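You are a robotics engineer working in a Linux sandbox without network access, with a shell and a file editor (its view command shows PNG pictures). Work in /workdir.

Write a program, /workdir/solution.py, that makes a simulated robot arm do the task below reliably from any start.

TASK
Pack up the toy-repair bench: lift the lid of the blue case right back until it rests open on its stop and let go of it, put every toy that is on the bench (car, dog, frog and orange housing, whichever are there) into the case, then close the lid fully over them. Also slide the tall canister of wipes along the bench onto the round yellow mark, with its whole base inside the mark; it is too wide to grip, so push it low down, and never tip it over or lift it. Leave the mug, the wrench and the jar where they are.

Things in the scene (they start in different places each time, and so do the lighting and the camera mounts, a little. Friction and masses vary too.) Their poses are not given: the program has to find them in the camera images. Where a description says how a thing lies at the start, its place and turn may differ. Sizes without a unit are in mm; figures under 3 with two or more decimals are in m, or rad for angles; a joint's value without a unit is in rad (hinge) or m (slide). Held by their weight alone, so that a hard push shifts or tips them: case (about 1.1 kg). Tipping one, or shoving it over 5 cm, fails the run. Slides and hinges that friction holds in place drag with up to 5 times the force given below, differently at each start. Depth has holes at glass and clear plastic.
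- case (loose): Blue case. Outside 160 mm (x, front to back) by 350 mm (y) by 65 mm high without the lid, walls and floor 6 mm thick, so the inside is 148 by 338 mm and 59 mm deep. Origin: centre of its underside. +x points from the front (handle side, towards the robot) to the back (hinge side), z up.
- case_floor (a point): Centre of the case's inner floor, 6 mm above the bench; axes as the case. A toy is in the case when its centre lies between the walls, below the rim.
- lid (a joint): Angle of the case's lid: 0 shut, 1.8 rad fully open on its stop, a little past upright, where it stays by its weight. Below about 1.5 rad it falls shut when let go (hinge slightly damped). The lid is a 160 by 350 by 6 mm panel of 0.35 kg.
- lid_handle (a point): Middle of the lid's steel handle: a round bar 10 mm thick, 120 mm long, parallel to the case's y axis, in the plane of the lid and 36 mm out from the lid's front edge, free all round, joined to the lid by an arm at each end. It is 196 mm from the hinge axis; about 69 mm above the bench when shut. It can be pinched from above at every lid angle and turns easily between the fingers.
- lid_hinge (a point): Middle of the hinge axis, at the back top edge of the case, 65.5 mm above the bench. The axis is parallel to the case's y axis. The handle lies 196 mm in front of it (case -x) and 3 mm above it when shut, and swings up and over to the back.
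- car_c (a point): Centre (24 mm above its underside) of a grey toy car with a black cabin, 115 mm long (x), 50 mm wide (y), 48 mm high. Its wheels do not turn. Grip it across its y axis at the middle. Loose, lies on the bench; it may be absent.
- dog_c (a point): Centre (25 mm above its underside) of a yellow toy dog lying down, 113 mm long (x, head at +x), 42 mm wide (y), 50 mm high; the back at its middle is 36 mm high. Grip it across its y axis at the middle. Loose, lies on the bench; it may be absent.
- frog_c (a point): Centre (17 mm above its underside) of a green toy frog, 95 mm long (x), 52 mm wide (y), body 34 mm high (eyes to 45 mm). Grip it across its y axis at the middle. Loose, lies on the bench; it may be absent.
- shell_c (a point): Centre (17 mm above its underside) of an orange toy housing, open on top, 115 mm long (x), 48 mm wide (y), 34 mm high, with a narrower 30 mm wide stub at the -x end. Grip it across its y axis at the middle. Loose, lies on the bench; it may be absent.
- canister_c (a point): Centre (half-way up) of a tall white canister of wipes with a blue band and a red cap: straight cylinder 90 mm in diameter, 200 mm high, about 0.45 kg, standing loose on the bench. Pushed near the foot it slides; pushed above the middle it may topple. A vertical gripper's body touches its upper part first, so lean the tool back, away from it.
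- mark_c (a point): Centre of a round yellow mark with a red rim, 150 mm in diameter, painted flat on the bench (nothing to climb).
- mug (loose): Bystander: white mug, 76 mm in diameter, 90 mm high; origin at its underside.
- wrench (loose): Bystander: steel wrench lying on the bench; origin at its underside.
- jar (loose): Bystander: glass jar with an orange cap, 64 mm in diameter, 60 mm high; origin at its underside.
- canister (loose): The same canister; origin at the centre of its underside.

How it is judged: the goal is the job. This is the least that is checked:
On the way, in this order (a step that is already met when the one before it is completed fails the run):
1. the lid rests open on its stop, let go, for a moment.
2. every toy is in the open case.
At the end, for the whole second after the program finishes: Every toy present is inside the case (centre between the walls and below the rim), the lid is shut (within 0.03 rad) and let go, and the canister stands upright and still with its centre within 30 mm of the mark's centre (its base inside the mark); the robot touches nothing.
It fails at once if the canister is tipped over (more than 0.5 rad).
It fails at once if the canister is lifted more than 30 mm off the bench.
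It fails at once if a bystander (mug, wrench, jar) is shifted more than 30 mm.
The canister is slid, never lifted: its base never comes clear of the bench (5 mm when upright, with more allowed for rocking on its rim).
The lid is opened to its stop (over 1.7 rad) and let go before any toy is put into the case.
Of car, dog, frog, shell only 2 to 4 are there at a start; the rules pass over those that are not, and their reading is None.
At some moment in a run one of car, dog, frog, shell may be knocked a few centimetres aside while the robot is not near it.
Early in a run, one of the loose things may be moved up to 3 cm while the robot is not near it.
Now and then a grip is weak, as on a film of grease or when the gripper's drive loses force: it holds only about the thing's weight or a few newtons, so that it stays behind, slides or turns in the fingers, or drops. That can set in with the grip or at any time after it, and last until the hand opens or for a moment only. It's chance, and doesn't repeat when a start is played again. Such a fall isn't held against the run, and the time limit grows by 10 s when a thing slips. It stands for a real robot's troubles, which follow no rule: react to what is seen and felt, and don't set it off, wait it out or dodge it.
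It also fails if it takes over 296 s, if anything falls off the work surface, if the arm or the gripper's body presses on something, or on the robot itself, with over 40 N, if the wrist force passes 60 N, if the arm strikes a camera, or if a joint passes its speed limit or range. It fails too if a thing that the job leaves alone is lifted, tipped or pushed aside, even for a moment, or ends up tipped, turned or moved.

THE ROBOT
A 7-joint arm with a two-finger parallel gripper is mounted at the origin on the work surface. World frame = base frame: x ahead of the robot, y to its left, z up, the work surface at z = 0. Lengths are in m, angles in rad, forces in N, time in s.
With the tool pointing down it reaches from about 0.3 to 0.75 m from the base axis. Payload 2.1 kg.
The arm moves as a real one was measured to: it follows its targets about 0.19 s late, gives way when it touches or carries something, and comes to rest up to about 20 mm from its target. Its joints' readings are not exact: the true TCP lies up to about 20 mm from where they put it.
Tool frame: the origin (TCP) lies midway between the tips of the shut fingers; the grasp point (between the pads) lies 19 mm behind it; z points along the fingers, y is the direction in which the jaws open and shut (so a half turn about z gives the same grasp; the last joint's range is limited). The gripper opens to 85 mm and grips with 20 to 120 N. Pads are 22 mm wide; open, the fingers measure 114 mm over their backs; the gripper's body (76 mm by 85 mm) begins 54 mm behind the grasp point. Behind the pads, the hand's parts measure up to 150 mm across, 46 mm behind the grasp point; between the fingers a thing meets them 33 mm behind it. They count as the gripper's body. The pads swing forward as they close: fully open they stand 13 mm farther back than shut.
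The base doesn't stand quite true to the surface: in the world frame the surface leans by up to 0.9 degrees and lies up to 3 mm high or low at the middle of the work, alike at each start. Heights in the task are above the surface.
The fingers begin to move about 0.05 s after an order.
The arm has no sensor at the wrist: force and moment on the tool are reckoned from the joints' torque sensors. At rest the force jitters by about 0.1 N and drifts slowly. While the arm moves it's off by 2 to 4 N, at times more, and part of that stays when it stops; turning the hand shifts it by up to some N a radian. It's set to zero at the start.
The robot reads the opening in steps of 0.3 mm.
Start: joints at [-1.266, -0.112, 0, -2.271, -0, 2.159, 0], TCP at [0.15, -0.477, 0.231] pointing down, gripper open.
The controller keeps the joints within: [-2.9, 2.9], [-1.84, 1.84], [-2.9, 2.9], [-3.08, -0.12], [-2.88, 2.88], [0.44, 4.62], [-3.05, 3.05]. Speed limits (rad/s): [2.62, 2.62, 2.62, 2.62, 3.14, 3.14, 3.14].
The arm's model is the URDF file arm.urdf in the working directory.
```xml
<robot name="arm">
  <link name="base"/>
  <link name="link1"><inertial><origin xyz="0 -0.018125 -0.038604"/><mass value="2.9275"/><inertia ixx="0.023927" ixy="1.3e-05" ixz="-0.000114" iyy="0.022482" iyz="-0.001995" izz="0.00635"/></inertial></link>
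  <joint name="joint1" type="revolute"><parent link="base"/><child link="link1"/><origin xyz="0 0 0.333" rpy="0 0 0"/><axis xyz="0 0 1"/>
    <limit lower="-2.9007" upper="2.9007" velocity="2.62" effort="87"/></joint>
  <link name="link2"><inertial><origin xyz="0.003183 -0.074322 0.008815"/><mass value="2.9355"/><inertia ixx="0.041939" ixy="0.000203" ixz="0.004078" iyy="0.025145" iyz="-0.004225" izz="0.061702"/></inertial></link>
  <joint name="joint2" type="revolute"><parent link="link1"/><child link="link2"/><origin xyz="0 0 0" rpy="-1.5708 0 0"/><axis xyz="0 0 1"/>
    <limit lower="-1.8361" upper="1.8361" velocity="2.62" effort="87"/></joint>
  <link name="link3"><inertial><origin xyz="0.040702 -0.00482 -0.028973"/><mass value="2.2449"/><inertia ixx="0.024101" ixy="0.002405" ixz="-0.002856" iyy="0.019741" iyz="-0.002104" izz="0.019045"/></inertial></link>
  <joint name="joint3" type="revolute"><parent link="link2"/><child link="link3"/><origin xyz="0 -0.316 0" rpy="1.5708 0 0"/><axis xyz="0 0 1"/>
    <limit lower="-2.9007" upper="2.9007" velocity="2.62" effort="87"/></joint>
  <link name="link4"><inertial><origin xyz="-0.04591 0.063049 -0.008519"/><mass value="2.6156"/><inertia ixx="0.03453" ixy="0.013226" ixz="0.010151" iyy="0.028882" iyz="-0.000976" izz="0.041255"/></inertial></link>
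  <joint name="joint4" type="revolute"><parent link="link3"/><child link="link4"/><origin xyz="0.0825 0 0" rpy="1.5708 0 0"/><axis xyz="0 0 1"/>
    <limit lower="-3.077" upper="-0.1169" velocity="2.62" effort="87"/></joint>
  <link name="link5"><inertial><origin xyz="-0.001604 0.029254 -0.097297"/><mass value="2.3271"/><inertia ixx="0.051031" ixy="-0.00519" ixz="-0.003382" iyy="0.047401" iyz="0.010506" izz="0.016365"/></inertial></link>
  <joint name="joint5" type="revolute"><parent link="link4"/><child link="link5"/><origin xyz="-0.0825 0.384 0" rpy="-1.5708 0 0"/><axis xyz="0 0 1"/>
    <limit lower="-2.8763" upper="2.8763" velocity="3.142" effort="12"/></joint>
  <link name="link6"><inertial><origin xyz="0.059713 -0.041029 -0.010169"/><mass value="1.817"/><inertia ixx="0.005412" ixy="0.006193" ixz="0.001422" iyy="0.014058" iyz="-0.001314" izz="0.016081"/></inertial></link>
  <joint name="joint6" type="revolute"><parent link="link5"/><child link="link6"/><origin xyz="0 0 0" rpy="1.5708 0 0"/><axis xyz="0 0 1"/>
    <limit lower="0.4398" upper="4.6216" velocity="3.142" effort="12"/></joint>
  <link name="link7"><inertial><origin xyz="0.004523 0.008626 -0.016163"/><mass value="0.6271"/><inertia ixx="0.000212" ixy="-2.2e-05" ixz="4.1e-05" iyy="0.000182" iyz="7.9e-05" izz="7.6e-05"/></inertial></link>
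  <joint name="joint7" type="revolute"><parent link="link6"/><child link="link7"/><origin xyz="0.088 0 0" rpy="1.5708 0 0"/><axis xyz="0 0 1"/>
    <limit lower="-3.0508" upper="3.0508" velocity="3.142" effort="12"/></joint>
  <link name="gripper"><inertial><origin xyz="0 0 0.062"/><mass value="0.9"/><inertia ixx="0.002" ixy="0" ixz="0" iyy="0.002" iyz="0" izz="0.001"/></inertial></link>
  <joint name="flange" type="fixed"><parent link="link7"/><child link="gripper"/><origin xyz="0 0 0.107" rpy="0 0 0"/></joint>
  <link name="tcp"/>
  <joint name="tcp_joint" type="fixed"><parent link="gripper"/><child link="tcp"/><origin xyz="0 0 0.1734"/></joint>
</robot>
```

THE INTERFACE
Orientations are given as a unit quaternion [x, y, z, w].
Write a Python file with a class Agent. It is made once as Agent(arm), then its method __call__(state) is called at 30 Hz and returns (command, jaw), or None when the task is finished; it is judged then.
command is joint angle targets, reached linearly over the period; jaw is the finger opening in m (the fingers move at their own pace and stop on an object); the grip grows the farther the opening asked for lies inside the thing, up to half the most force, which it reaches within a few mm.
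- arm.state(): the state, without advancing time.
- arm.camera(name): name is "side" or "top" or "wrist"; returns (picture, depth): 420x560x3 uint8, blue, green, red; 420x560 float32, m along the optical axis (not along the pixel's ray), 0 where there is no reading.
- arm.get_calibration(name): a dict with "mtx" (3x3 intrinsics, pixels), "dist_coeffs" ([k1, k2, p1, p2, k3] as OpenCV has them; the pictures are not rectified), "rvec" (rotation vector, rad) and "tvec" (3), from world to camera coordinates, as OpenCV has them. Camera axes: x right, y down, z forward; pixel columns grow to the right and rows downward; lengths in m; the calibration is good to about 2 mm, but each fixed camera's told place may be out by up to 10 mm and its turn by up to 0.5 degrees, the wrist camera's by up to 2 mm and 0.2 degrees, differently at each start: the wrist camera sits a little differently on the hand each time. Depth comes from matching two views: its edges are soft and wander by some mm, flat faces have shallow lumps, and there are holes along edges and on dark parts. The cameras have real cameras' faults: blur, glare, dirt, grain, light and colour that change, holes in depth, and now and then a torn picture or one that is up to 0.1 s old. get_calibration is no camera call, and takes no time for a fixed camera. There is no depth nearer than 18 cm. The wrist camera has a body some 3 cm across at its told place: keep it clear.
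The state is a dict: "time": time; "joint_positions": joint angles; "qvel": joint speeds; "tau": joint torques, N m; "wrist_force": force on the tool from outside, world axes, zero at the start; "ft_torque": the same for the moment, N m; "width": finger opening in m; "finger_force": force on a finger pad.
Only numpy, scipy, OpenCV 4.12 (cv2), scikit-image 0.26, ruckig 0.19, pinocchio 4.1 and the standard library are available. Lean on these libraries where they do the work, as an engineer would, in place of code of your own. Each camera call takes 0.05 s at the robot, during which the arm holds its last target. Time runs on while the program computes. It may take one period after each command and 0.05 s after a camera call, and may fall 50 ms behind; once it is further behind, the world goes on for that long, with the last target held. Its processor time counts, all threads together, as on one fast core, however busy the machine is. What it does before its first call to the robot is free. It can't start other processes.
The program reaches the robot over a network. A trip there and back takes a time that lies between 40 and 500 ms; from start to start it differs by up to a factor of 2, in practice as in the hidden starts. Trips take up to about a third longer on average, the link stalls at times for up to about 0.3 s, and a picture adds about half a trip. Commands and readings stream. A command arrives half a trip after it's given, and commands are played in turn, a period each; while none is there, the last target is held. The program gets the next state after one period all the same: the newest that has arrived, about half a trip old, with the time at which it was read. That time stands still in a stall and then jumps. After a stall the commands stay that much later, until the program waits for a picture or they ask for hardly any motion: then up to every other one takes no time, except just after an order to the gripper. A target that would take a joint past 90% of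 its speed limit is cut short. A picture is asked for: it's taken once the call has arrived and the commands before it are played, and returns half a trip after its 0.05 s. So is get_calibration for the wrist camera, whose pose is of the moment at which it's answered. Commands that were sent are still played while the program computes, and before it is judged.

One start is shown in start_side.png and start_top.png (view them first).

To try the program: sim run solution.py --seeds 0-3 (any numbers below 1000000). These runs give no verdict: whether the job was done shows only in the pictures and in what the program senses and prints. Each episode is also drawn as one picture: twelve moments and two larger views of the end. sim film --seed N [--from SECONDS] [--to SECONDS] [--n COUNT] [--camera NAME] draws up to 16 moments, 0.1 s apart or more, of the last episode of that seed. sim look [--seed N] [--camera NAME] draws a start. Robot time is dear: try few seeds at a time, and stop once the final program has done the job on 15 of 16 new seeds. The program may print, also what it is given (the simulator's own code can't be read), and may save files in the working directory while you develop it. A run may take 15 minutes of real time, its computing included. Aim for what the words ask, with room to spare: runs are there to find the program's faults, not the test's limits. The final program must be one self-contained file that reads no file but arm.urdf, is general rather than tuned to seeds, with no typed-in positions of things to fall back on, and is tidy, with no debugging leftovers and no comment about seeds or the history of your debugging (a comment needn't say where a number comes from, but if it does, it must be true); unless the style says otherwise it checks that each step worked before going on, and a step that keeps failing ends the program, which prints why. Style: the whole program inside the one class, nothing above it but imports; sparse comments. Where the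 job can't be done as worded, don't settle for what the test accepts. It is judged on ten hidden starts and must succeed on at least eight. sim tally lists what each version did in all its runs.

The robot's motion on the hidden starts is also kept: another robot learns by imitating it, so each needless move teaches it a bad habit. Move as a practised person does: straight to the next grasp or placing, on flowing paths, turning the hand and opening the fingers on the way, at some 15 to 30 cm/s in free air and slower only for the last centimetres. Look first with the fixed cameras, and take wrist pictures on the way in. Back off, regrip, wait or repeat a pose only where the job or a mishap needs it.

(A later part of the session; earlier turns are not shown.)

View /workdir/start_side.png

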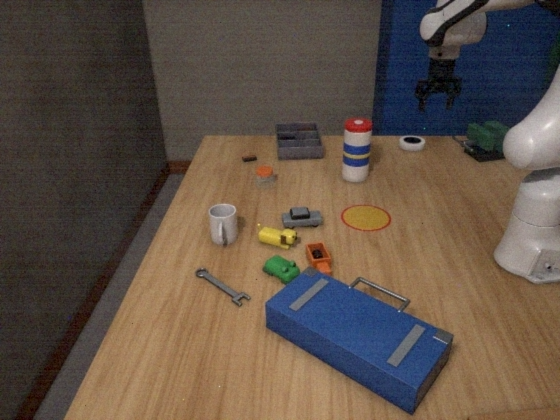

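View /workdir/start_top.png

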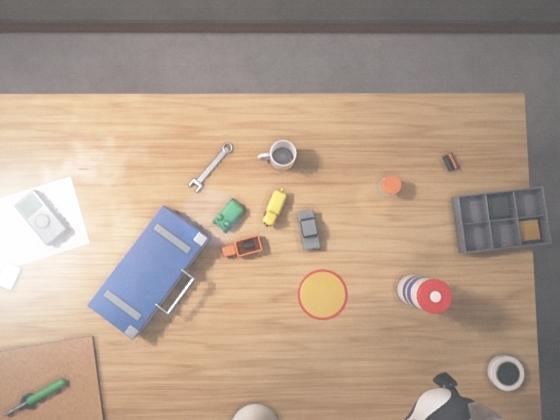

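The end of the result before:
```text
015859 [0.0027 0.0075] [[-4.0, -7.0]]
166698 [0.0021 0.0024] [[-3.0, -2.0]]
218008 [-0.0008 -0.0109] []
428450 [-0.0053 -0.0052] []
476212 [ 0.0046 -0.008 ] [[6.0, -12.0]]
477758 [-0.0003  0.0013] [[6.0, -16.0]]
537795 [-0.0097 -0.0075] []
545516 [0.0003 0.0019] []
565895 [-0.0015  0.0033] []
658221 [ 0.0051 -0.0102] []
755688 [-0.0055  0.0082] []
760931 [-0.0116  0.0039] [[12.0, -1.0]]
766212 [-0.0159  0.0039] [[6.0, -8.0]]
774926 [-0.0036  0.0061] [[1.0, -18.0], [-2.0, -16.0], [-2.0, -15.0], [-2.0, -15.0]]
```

```bash
cd /workdir; md5sum solution.py; sim run solution.py --seeds 200-203 | grep -v "toy packed"
```

```bash
cd /workdir; sim run solution.py --seeds 204-207 | grep -v "toy packed"
```

```text
6b15966ca6e44f719b38db77c76bc9d4  solution.py
seed 200: ran (65.26 s, 1.18 s of it while the program computed)
  peaks (forces smoothed over 0.04 s; joint_speed as a share of its limit): {'wrist_N': 11.69, 'joint_speed': 0.59}
  printed:
      0.6 s  4 toys on the bench
     11.5 s  lid open
     48.4 s  4 toys in the case, none in sight on the bench
     54.3 s  lid down, at 0.000 rad
     63.9 s  canister 6 mm from the mark's centre
     63.9 s  done
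seed 201: ran (64.46 s, 1.27 s of it while the program computed)
  peaks (forces smoothed over 0.04 s; joint_speed as a share of its limit): {'wrist_N': 12.97, 'joint_speed': 0.59}
  printed:
      0.7 s  4 toys on the bench
     12.1 s  lid open
     48.8 s  4 toys in the case, none in sight on the bench
     54.7 s  lid down, at 0.000 rad
     63.1 s  canister 5 mm from the mark's centre
     63.1 s  done
seed 202: ran (63.59 s, 1.19 s of it while the program computed)
  peaks (forces smoothed over 0.04 s; joint_speed as a share of its limit): {'wrist_N': 12.32, 'joint_speed': 0.59}
  printed:
      0.5 s  4 toys on the bench
     11.0 s  lid open
     45.9 s  4 toys in the case, none in sight on the bench
     51.4 s  lid down, at 0.005 rad
     62.3 s  canister 7 mm from the mark's centre
     62.3 s  done
seed 203: ran (58.15 s, 1.11 s of it while the program computed)
  peaks (forces smoothed over 0.04 s; joint_speed as a share of its limit): {'wrist_N': 8.86, 'joint_speed': 0.58}
  printed:
      0.6 s  3 toys on the bench
     11.5 s  lid open
     39.4 s  3 toys in the case, none in sight on the bench
     45.4 s  lid down, at 0.000 rad
     56.8 s  canister 7 mm from the mark's centre
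     56.8 s  done
seed 200 drawn, picture: /workdir/pics/film_45_200.png
seed 201 drawn, picture: /workdir/pics/film_45_201.png
seed 202 drawn, picture: /workdir/pics/film_45_202.png
seed 203 drawn, picture: /workdir/pics/film_45_203.png
4 run
```

```text
seed 204: ran (60.19 s, 1.5 s of it while the program computed)
  peaks (forces smoothed over 0.04 s; joint_speed as a share of its limit): {'wrist_N': 10.43, 'joint_speed': 0.59}
  printed:
      0.6 s  3 toys on the bench
     10.9 s  lid open
     16.1 s  the toy slipped out
     29.3 s  a toy in the case has been knocked aside
     43.8 s  3 toys in the case, none in sight on the bench
     49.5 s  lid down, at 0.000 rad
     58.9 s  canister 6 mm from the mark's centre
     58.9 s  done
seed 205: ran (52.08 s, 1.08 s of it while the program computed)
  peaks (forces smoothed over 0.04 s; joint_speed as a share of its limit): {'wrist_N': 13.43, 'joint_speed': 0.59}
  printed:
      0.4 s  3 toys on the bench
     10.7 s  lid open
     21.9 s  a toy in the case has been knocked aside
     36.5 s  3 toys in the case, none in sight on the bench
     42.1 s  lid down, at 0.000 rad
     50.8 s  canister 7 mm from the mark's centre
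     50.8 s  done
seed 206: ran (44.93 s, 0.97 s of it while the program computed)
  peaks (forces smoothed over 0.04 s; joint_speed as a share of its limit): {'wrist_N': 11.03, 'joint_speed': 0.59}
  printed:
      0.5 s  2 toys on the bench
     10.9 s  lid open
     28.7 s  2 toys in the case, none in sight on the bench
     34.3 s  lid down, at 0.000 rad
     43.6 s  canister 7 mm from the mark's centre
     43.6 s  done
seed 207: ran (50.59 s, 1.11 s of it while the program computed)
  peaks (forces smoothed over 0.04 s; joint_speed as a share of its limit): {'wrist_N': 11.48, 'joint_speed': 0.59}
  printed:
      0.4 s  3 toys on the bench
     10.6 s  lid open
     35.4 s  3 toys in the case, none in sight on the bench
     40.9 s  lid down, at 0.005 rad
     49.3 s  canister 6 mm from the mark's centre
     49.3 s  done
seed 204 drawn, picture: /workdir/pics/film_49_204.png
seed 205 drawn, picture: /workdir/pics/film_49_205.png
seed 206 drawn, picture: /workdir/pics/film_49_206.png
seed 207 drawn, picture: /workdir/pics/film_49_207.png
4 run
```

```bash
cd /workdir; cat > dev/mo.py <<'E'
import cv2,sys,glob,numpy as np,os
R=[]
for s in sys.argv[1:]:
    im=cv2.imread(max(glob.glob(f'pics/film_*_{s}.png'),key=os.path.getmtime));a=im[:225,:300];b=im[450:675,900:]
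    d=cv2.convertScaleAbs(cv2.absdiff(cv2.blur(a,(2,2)),cv2.blur(b,(2,2))),alpha=4)
    R.append(np.hstack([a,im[225:450,900:],b,d,cv2.resize(im[675:],(600,225),interpolation=3)]))
cv2.imwrite('m.png',np.vstack(R))
E
python3 dev/mo.py 200 201 202 203 204 205 206 207
```

View /workdir/m.png

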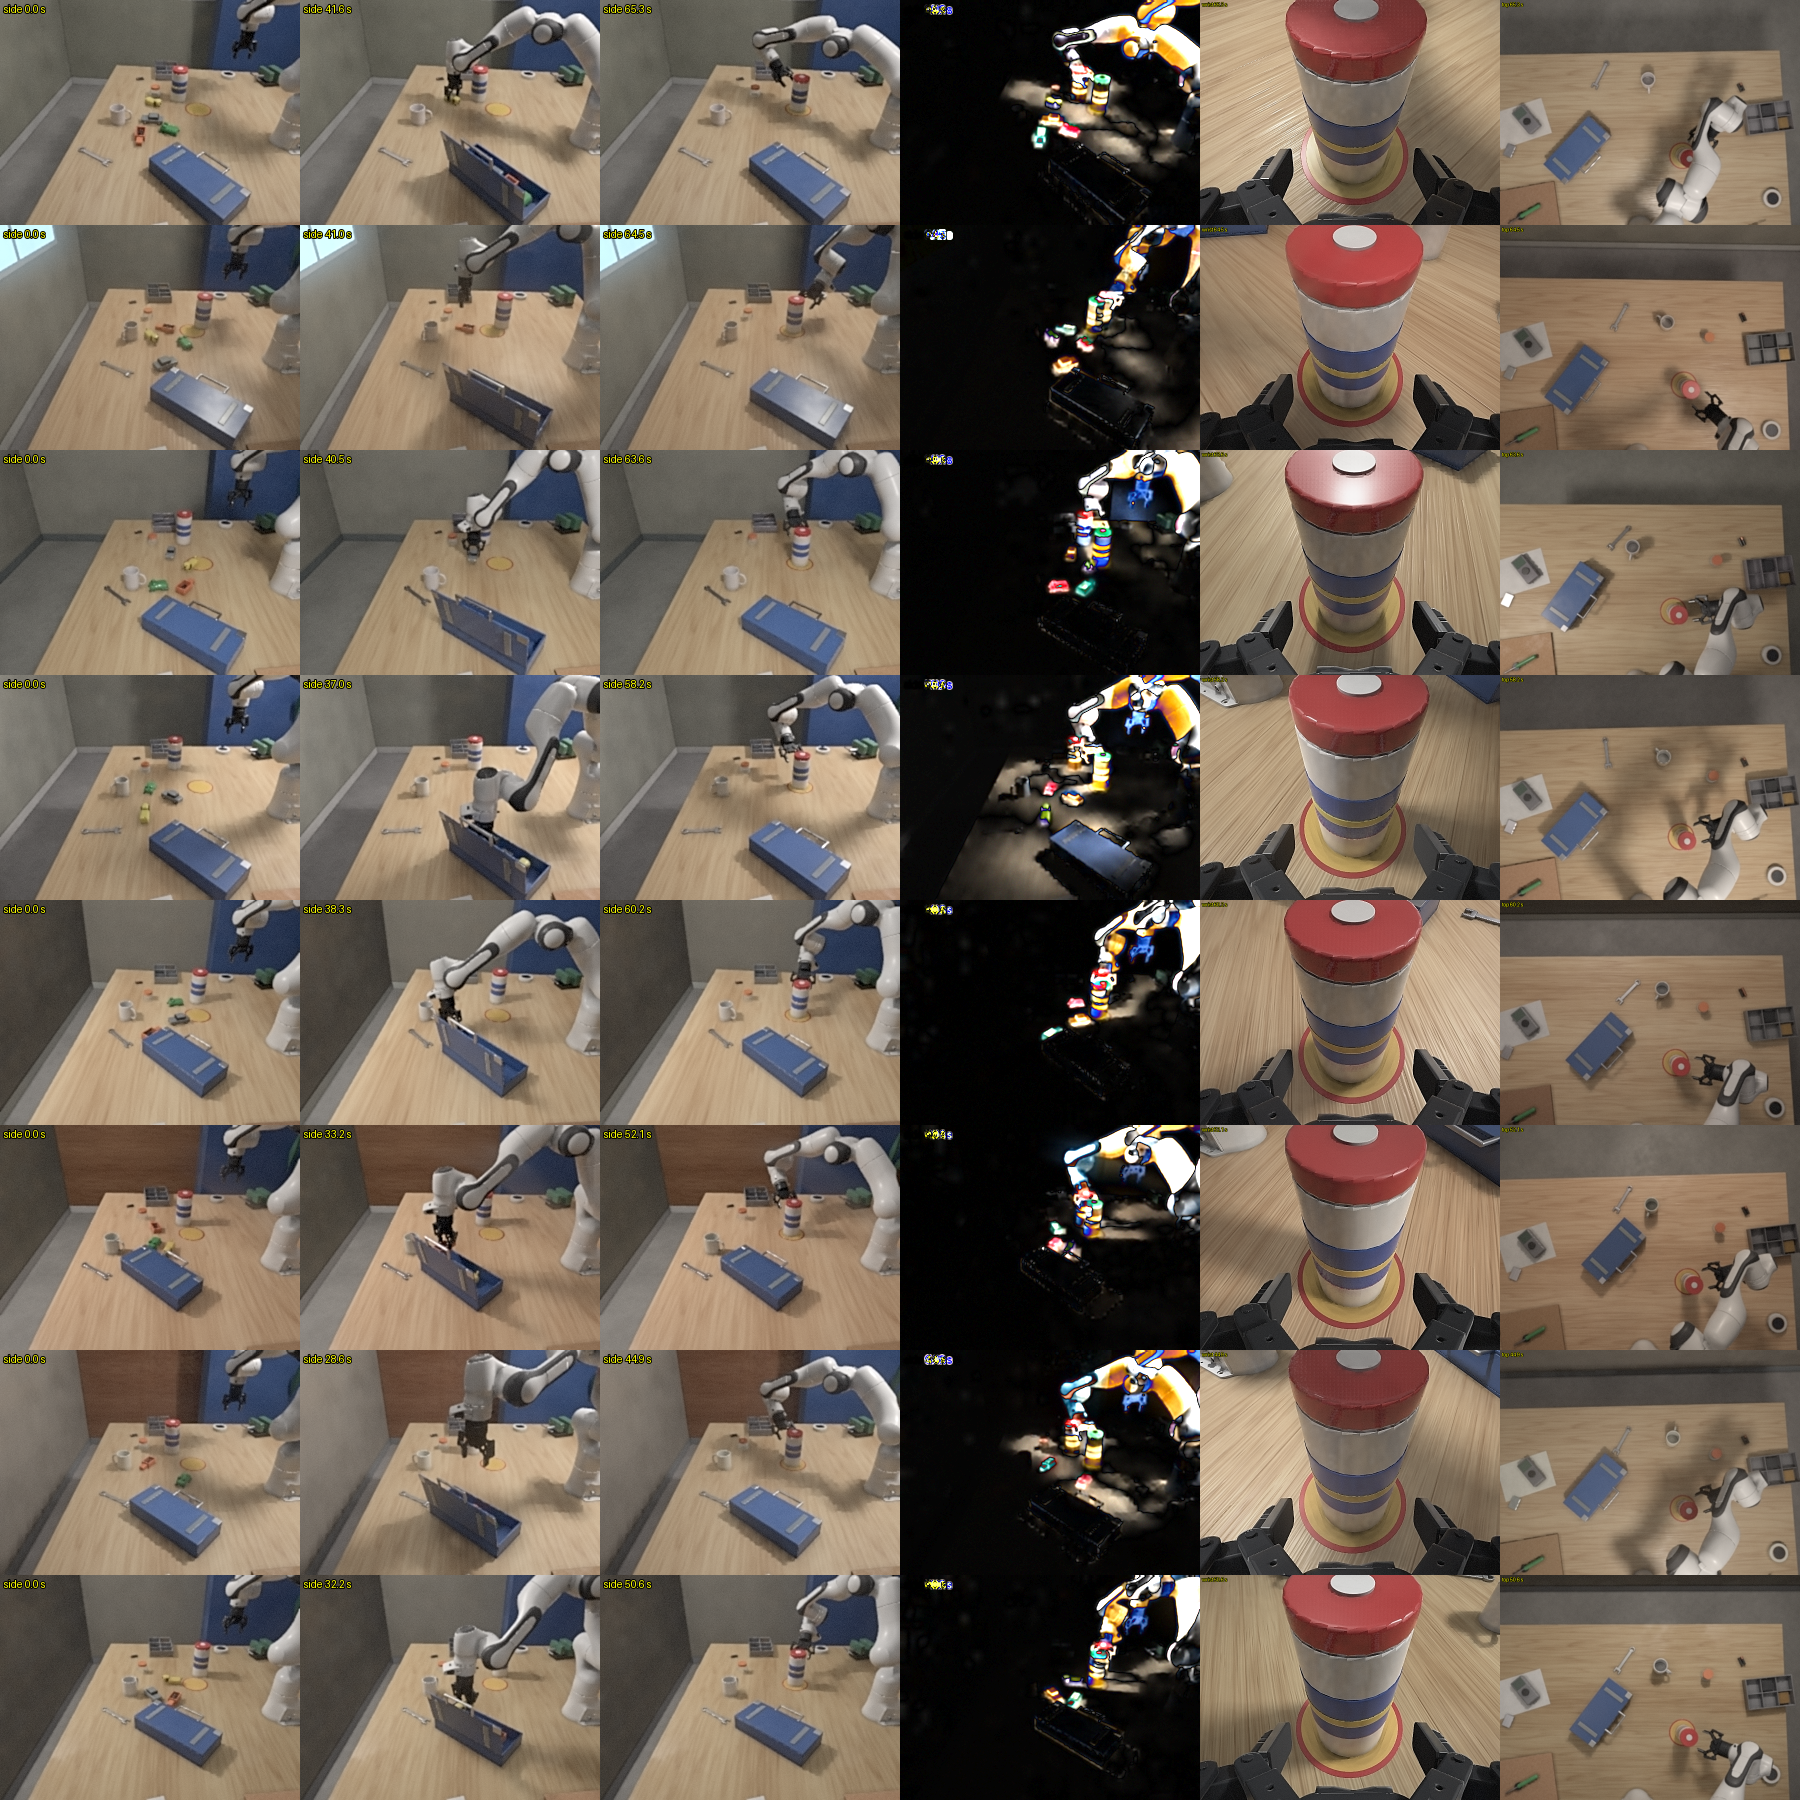

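```bash
cd /workdir; sim run solution.py --seeds 208-211 | grep -v "toy packed"
```

```bash
cd /workdir; sim run solution.py --seeds 212-215 | grep -v "toy packed"; python3 dev/mo.py 208 209 210 211 212 213 214 215
```

View /workdir/m.png

```text
seed 208: ran (49.58 s, 1.05 s of it while the program computed)
  peaks (forces smoothed over 0.04 s; joint_speed as a share of its limit): {'wrist_N': 12.58, 'joint_speed': 0.59}
  printed:
      0.5 s  3 toys on the bench
     10.9 s  lid open
     34.1 s  3 toys in the case, none in sight on the bench
     39.8 s  lid down, at 0.005 rad
     48.2 s  canister 8 mm from the mark's centre
     48.2 s  done
seed 209: ran (64.58 s, 1.22 s of it while the program computed)
  peaks (forces smoothed over 0.04 s; joint_speed as a share of its limit): {'wrist_N': 13.36, 'joint_speed': 0.58}
  printed:
      0.4 s  4 toys on the bench
     11.3 s  lid open
     48.3 s  4 toys in the case, none in sight on the bench
     53.9 s  lid down, at 0.000 rad
     63.2 s  canister 7 mm from the mark's centre
     63.2 s  done
seed 210: ran (62.35 s, 1.21 s of it while the program computed)
  peaks (forces smoothed over 0.04 s; joint_speed as a share of its limit): {'wrist_N': 10.72, 'joint_speed': 0.59}
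  printed:
      0.5 s  4 toys on the bench
     11.0 s  lid open
     45.7 s  4 toys in the case, none in sight on the bench
     51.3 s  lid down, at 0.005 rad
     61.0 s  canister 8 mm from the mark's centre
     61.0 s  done
seed 211: ran (56.63 s, 1.11 s of it while the program computed)
  peaks (forces smoothed over 0.04 s; joint_speed as a share of its limit): {'wrist_N': 10.89, 'joint_speed': 0.59}
  printed:
      0.6 s  3 toys on the bench
     11.7 s  lid open
     39.5 s  3 toys in the case, none in sight on the bench
     45.5 s  lid down, at 0.005 rad
     55.3 s  canister 7 mm from the mark's centre
     55.3 s  done
seed 208 drawn, picture: /workdir/pics/film_53_208.png
seed 209 drawn, picture: /workdir/pics/film_53_209.png
seed 210 drawn, picture: /workdir/pics/film_53_210.png
seed 211 drawn, picture: /workdir/pics/film_53_211.png
4 run
```

```text
seed 212: ran (44.03 s, 0.95 s of it while the program computed)
  peaks (forces smoothed over 0.04 s; joint_speed as a share of its limit): {'wrist_N': 10.05, 'joint_speed': 0.59}
  printed:
      0.6 s  2 toys on the bench
     11.0 s  lid open
     27.8 s  2 toys in the case, none in sight on the bench
     33.4 s  lid down, at 0.000 rad
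     42.7 s  canister 9 mm from the mark's centre
     42.7 s  done
seed 213: ran (60.2 s, 1.22 s of it while the program computed)
  peaks (forces smoothed over 0.04 s; joint_speed as a share of its limit): {'wrist_N': 12.56, 'joint_speed': 0.6}
  printed:
      0.5 s  4 toys on the bench
     11.1 s  lid open
     44.2 s  4 toys in the case, none in sight on the bench
     49.9 s  lid down, at 0.000 rad
     58.9 s  canister 7 mm from the mark's centre
     58.9 s  done
seed 214: ran (53.97 s, 1.05 s of it while the program computed)
  peaks (forces smoothed over 0.04 s; joint_speed as a share of its limit): {'wrist_N': 9.39, 'joint_speed': 0.59}
  printed:
      0.6 s  3 toys on the bench
     10.8 s  lid open
     36.5 s  3 toys in the case, none in sight on the bench
     42.2 s  lid down, at 0.000 rad
     52.6 s  canister 7 mm from the mark's centre
     52.6 s  done
seed 215: ran (54.46 s, 0.97 s of it while the program computed)
  peaks (forces smoothed over 0.04 s; joint_speed as a share of its limit): {'wrist_N': 10.5, 'joint_speed': 0.59}
  printed:
      0.5 s  3 toys on the bench
     11.1 s  lid open
     38.0 s  3 toys in the case, none in sight on the bench
     43.7 s  lid down, at 0.000 rad
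     53.1 s  canister 8 mm from the mark's centre
     53.1 s  done
seed 212 drawn, picture: /workdir/pics/film_57_212.png
seed 213 drawn, picture: /workdir/pics/film_57_213.png
seed 214 drawn, picture: /workdir/pics/film_57_214.png
seed 215 drawn, picture: /workdir/pics/film_57_215.png
4 run
```

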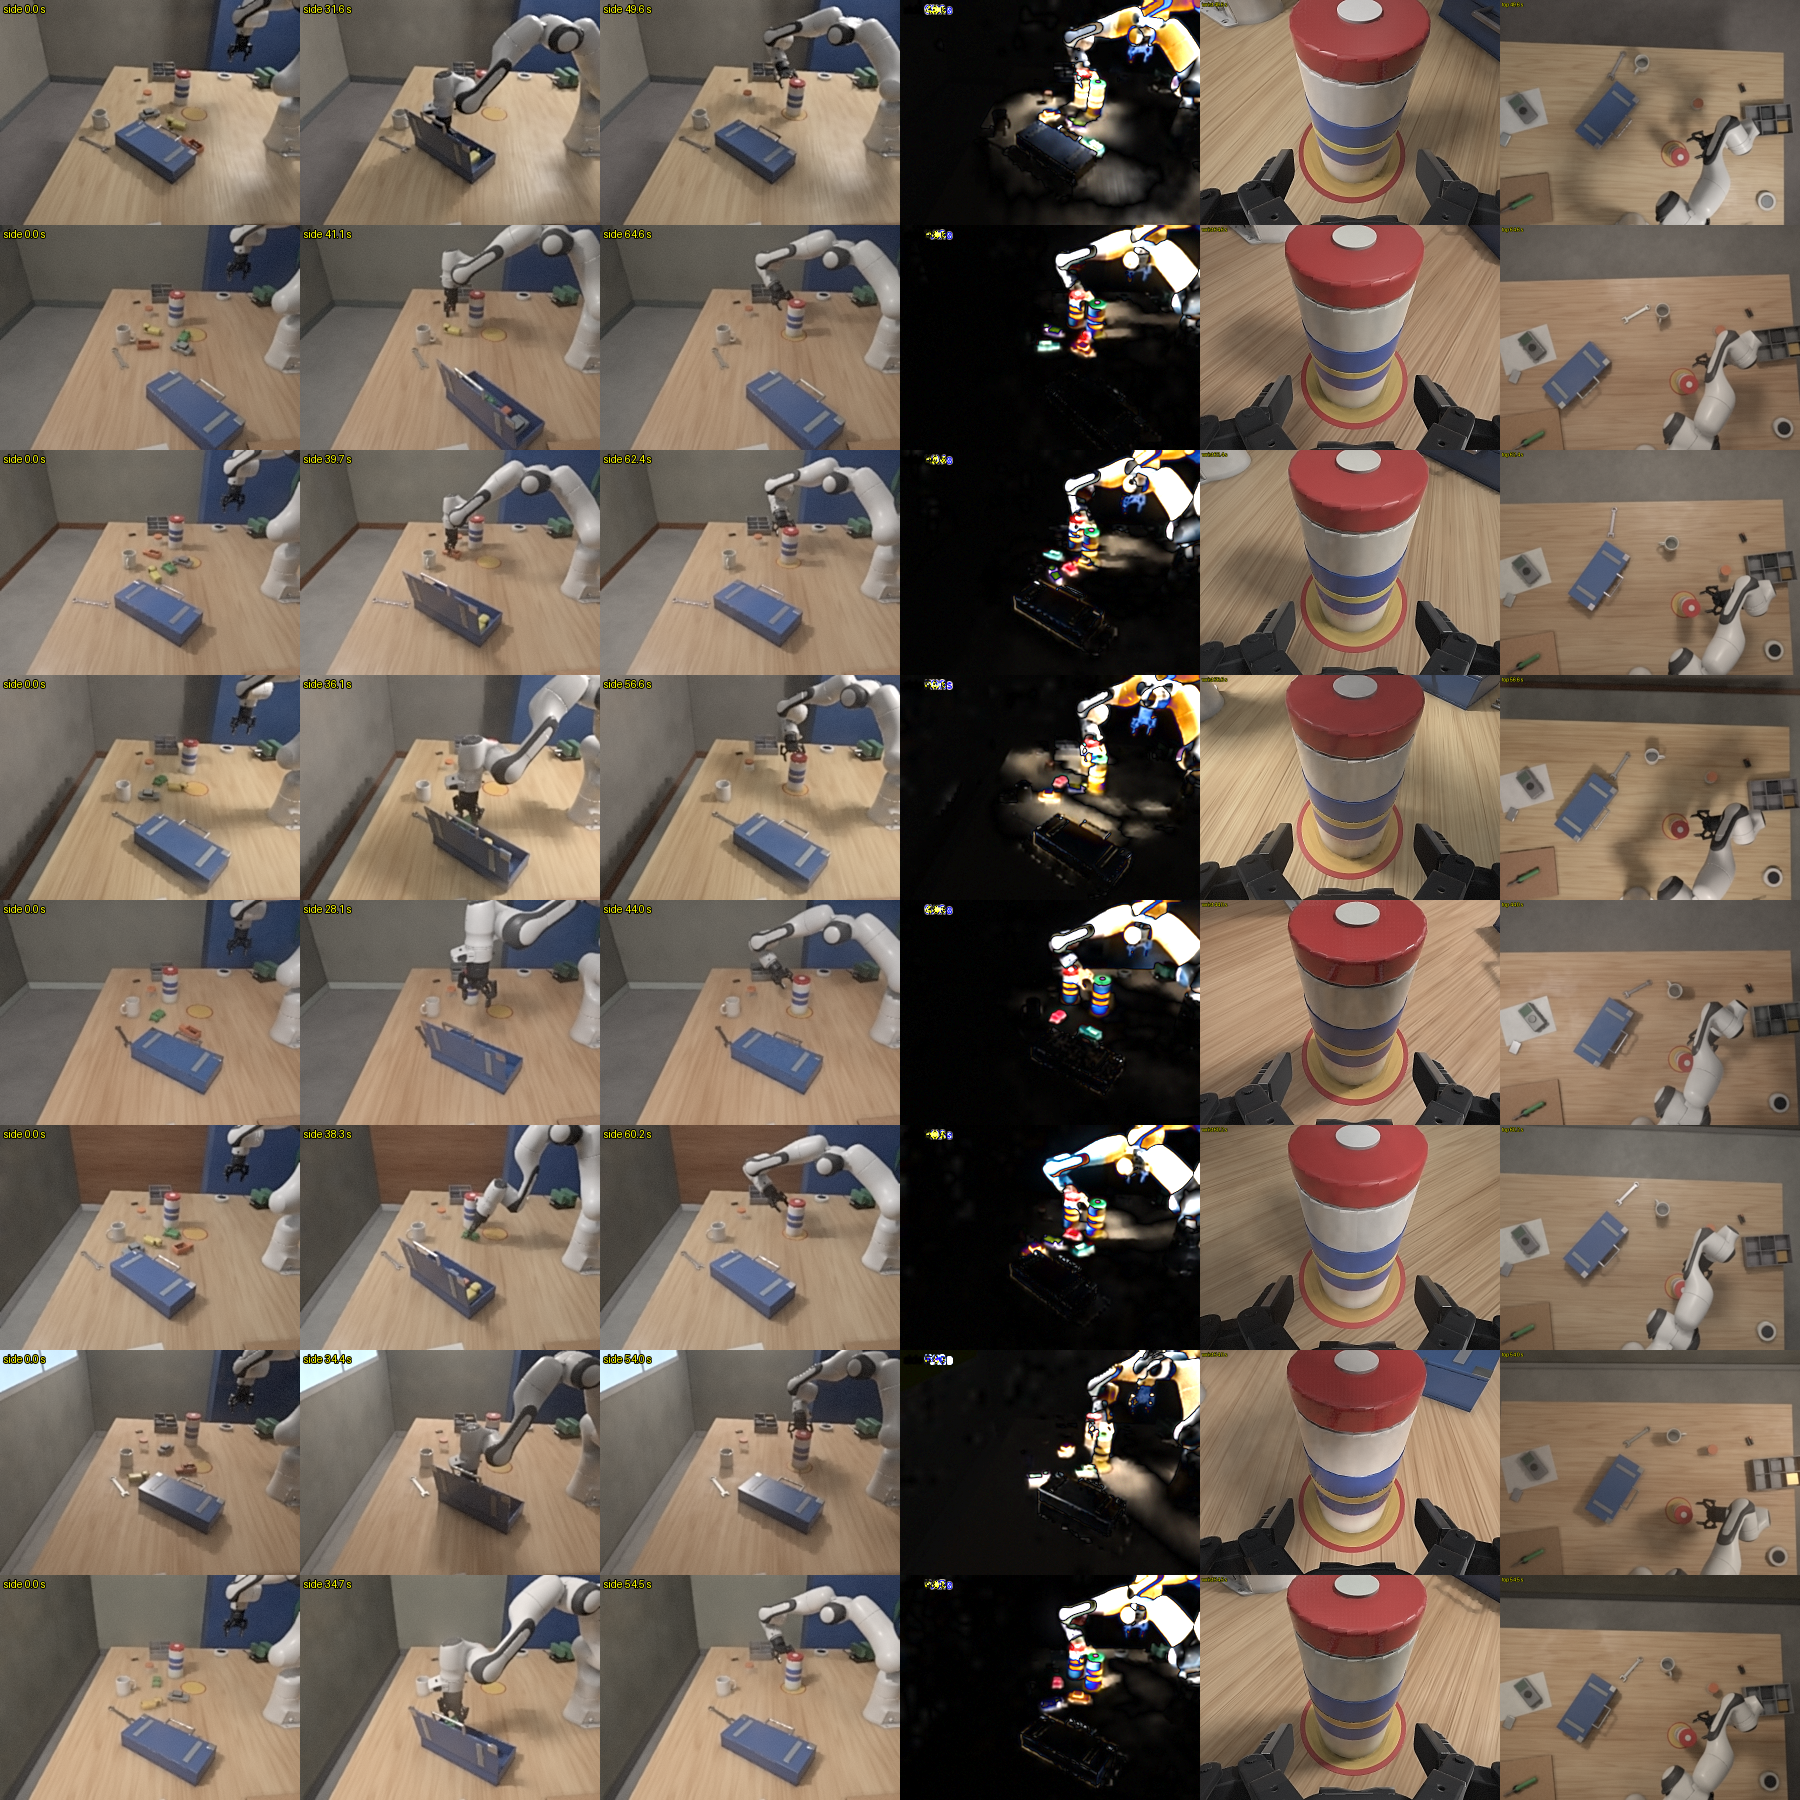

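```bash
cd /workdir; md5sum solution.py; grep -n -i "seed\|debug\|open(\|pickle" solution.py; grep -n "#" solution.py; rm -rf dev/r m.png __pycache__; sim tally | tail -20
```

```text
6b15966ca6e44f719b38db77c76bc9d4  solution.py
26:    # True minus read joint angles, fitted to wrist pictures taken from many poses.
28:    # The arm's impedance and friction, fitted to its tracking of free moves.
39:    BYSTANDERS = {"mug": (0.038, 0.09), "jar": (0.032, 0.06)}  # radius, height
43:    PINCH = 0.0094  # about 8 N on the handle: a firm grip stops it turning and drags the case along
76:    # The job
164:        # Under the lid's weight the turning bar rolls a little towards the fingertips.
284:        # It may hang end down, so the last stretch is felt for.
413:    # Hand poses
439:    # Planning
640:        # Ranges of tool x, tool y and distance behind the TCP: links, body, flange, its lug, wrist, camera.
667:    # Motion
758:    # Kinematics
799:    # Cameras and the height map
830:            # The bench's true lean is known from the wrist camera; this takes out a fixed camera's tilt.
912:    # Finding things
999:        # A camera sees the near side of the wall, so the axis lies beyond it.
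1155:    # Plane geometry
versions 1-1: 12 runs
version 2, dev/ex1.py: 2 runs, on seeds 5,7; peak wrist force 6 N, highest fall 0 mm, largest shift of a thing to be left alone 0 mm
version 3, dev/w.py: 1 runs, on seeds 9; peak wrist force 6 N, highest fall 0 mm, largest shift of a thing to be left alone 0 mm
version 4, dev/x.py: 1 runs, on seeds 9; peak wrist force 7 N, highest fall 0 mm, largest shift of a thing to be left alone 0 mm
version 5, dev/w.py: 1 runs, on seeds 9; peak wrist force 14 N, highest fall 7 mm, largest shift of a thing to be left alone 0 mm
version 6, dev/w.py: 3 runs, on seeds 0-2; peak wrist force 11 N, highest fall 1 mm, largest shift of a thing to be left alone 0 mm
version 7, dev/w.py: 4 runs, on seeds 0,2-4; peak wrist force 12 N, highest fall 0 mm, largest shift of a thing to be left alone 0 mm
version 8, dev/x.py: 3 runs, on seeds 8-9,11; peak wrist force 25 N, highest fall 85 mm, largest shift of a thing to be left alone 0 mm
version 9, dev/x.py: 4 runs, on seeds 5-7,10; peak wrist force 19 N, highest fall 28 mm, largest shift of a thing to be left alone 0 mm
version 10, dev/x.py: 3 runs, on seeds 5,7,10; peak wrist force 19 N, highest fall 9 mm, largest shift of a thing to be left alone 0 mm
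version 11, solution.py: 4 runs, on seeds 100-103; peak wrist force 14 N, highest fall 0 mm, largest shift of a thing to be left alone 0 mm
version 12, dev/w.py: 3 runs, on seeds 9,102-103; peak wrist force 17 N, highest fall 1 mm, largest shift of a thing to be left alone 0 mm
version 13, solution.py as it stands: 16 runs, on seeds 200-215; peak wrist force 13 N, highest fall 1 mm, largest shift of a thing to be left alone 0 mm
```

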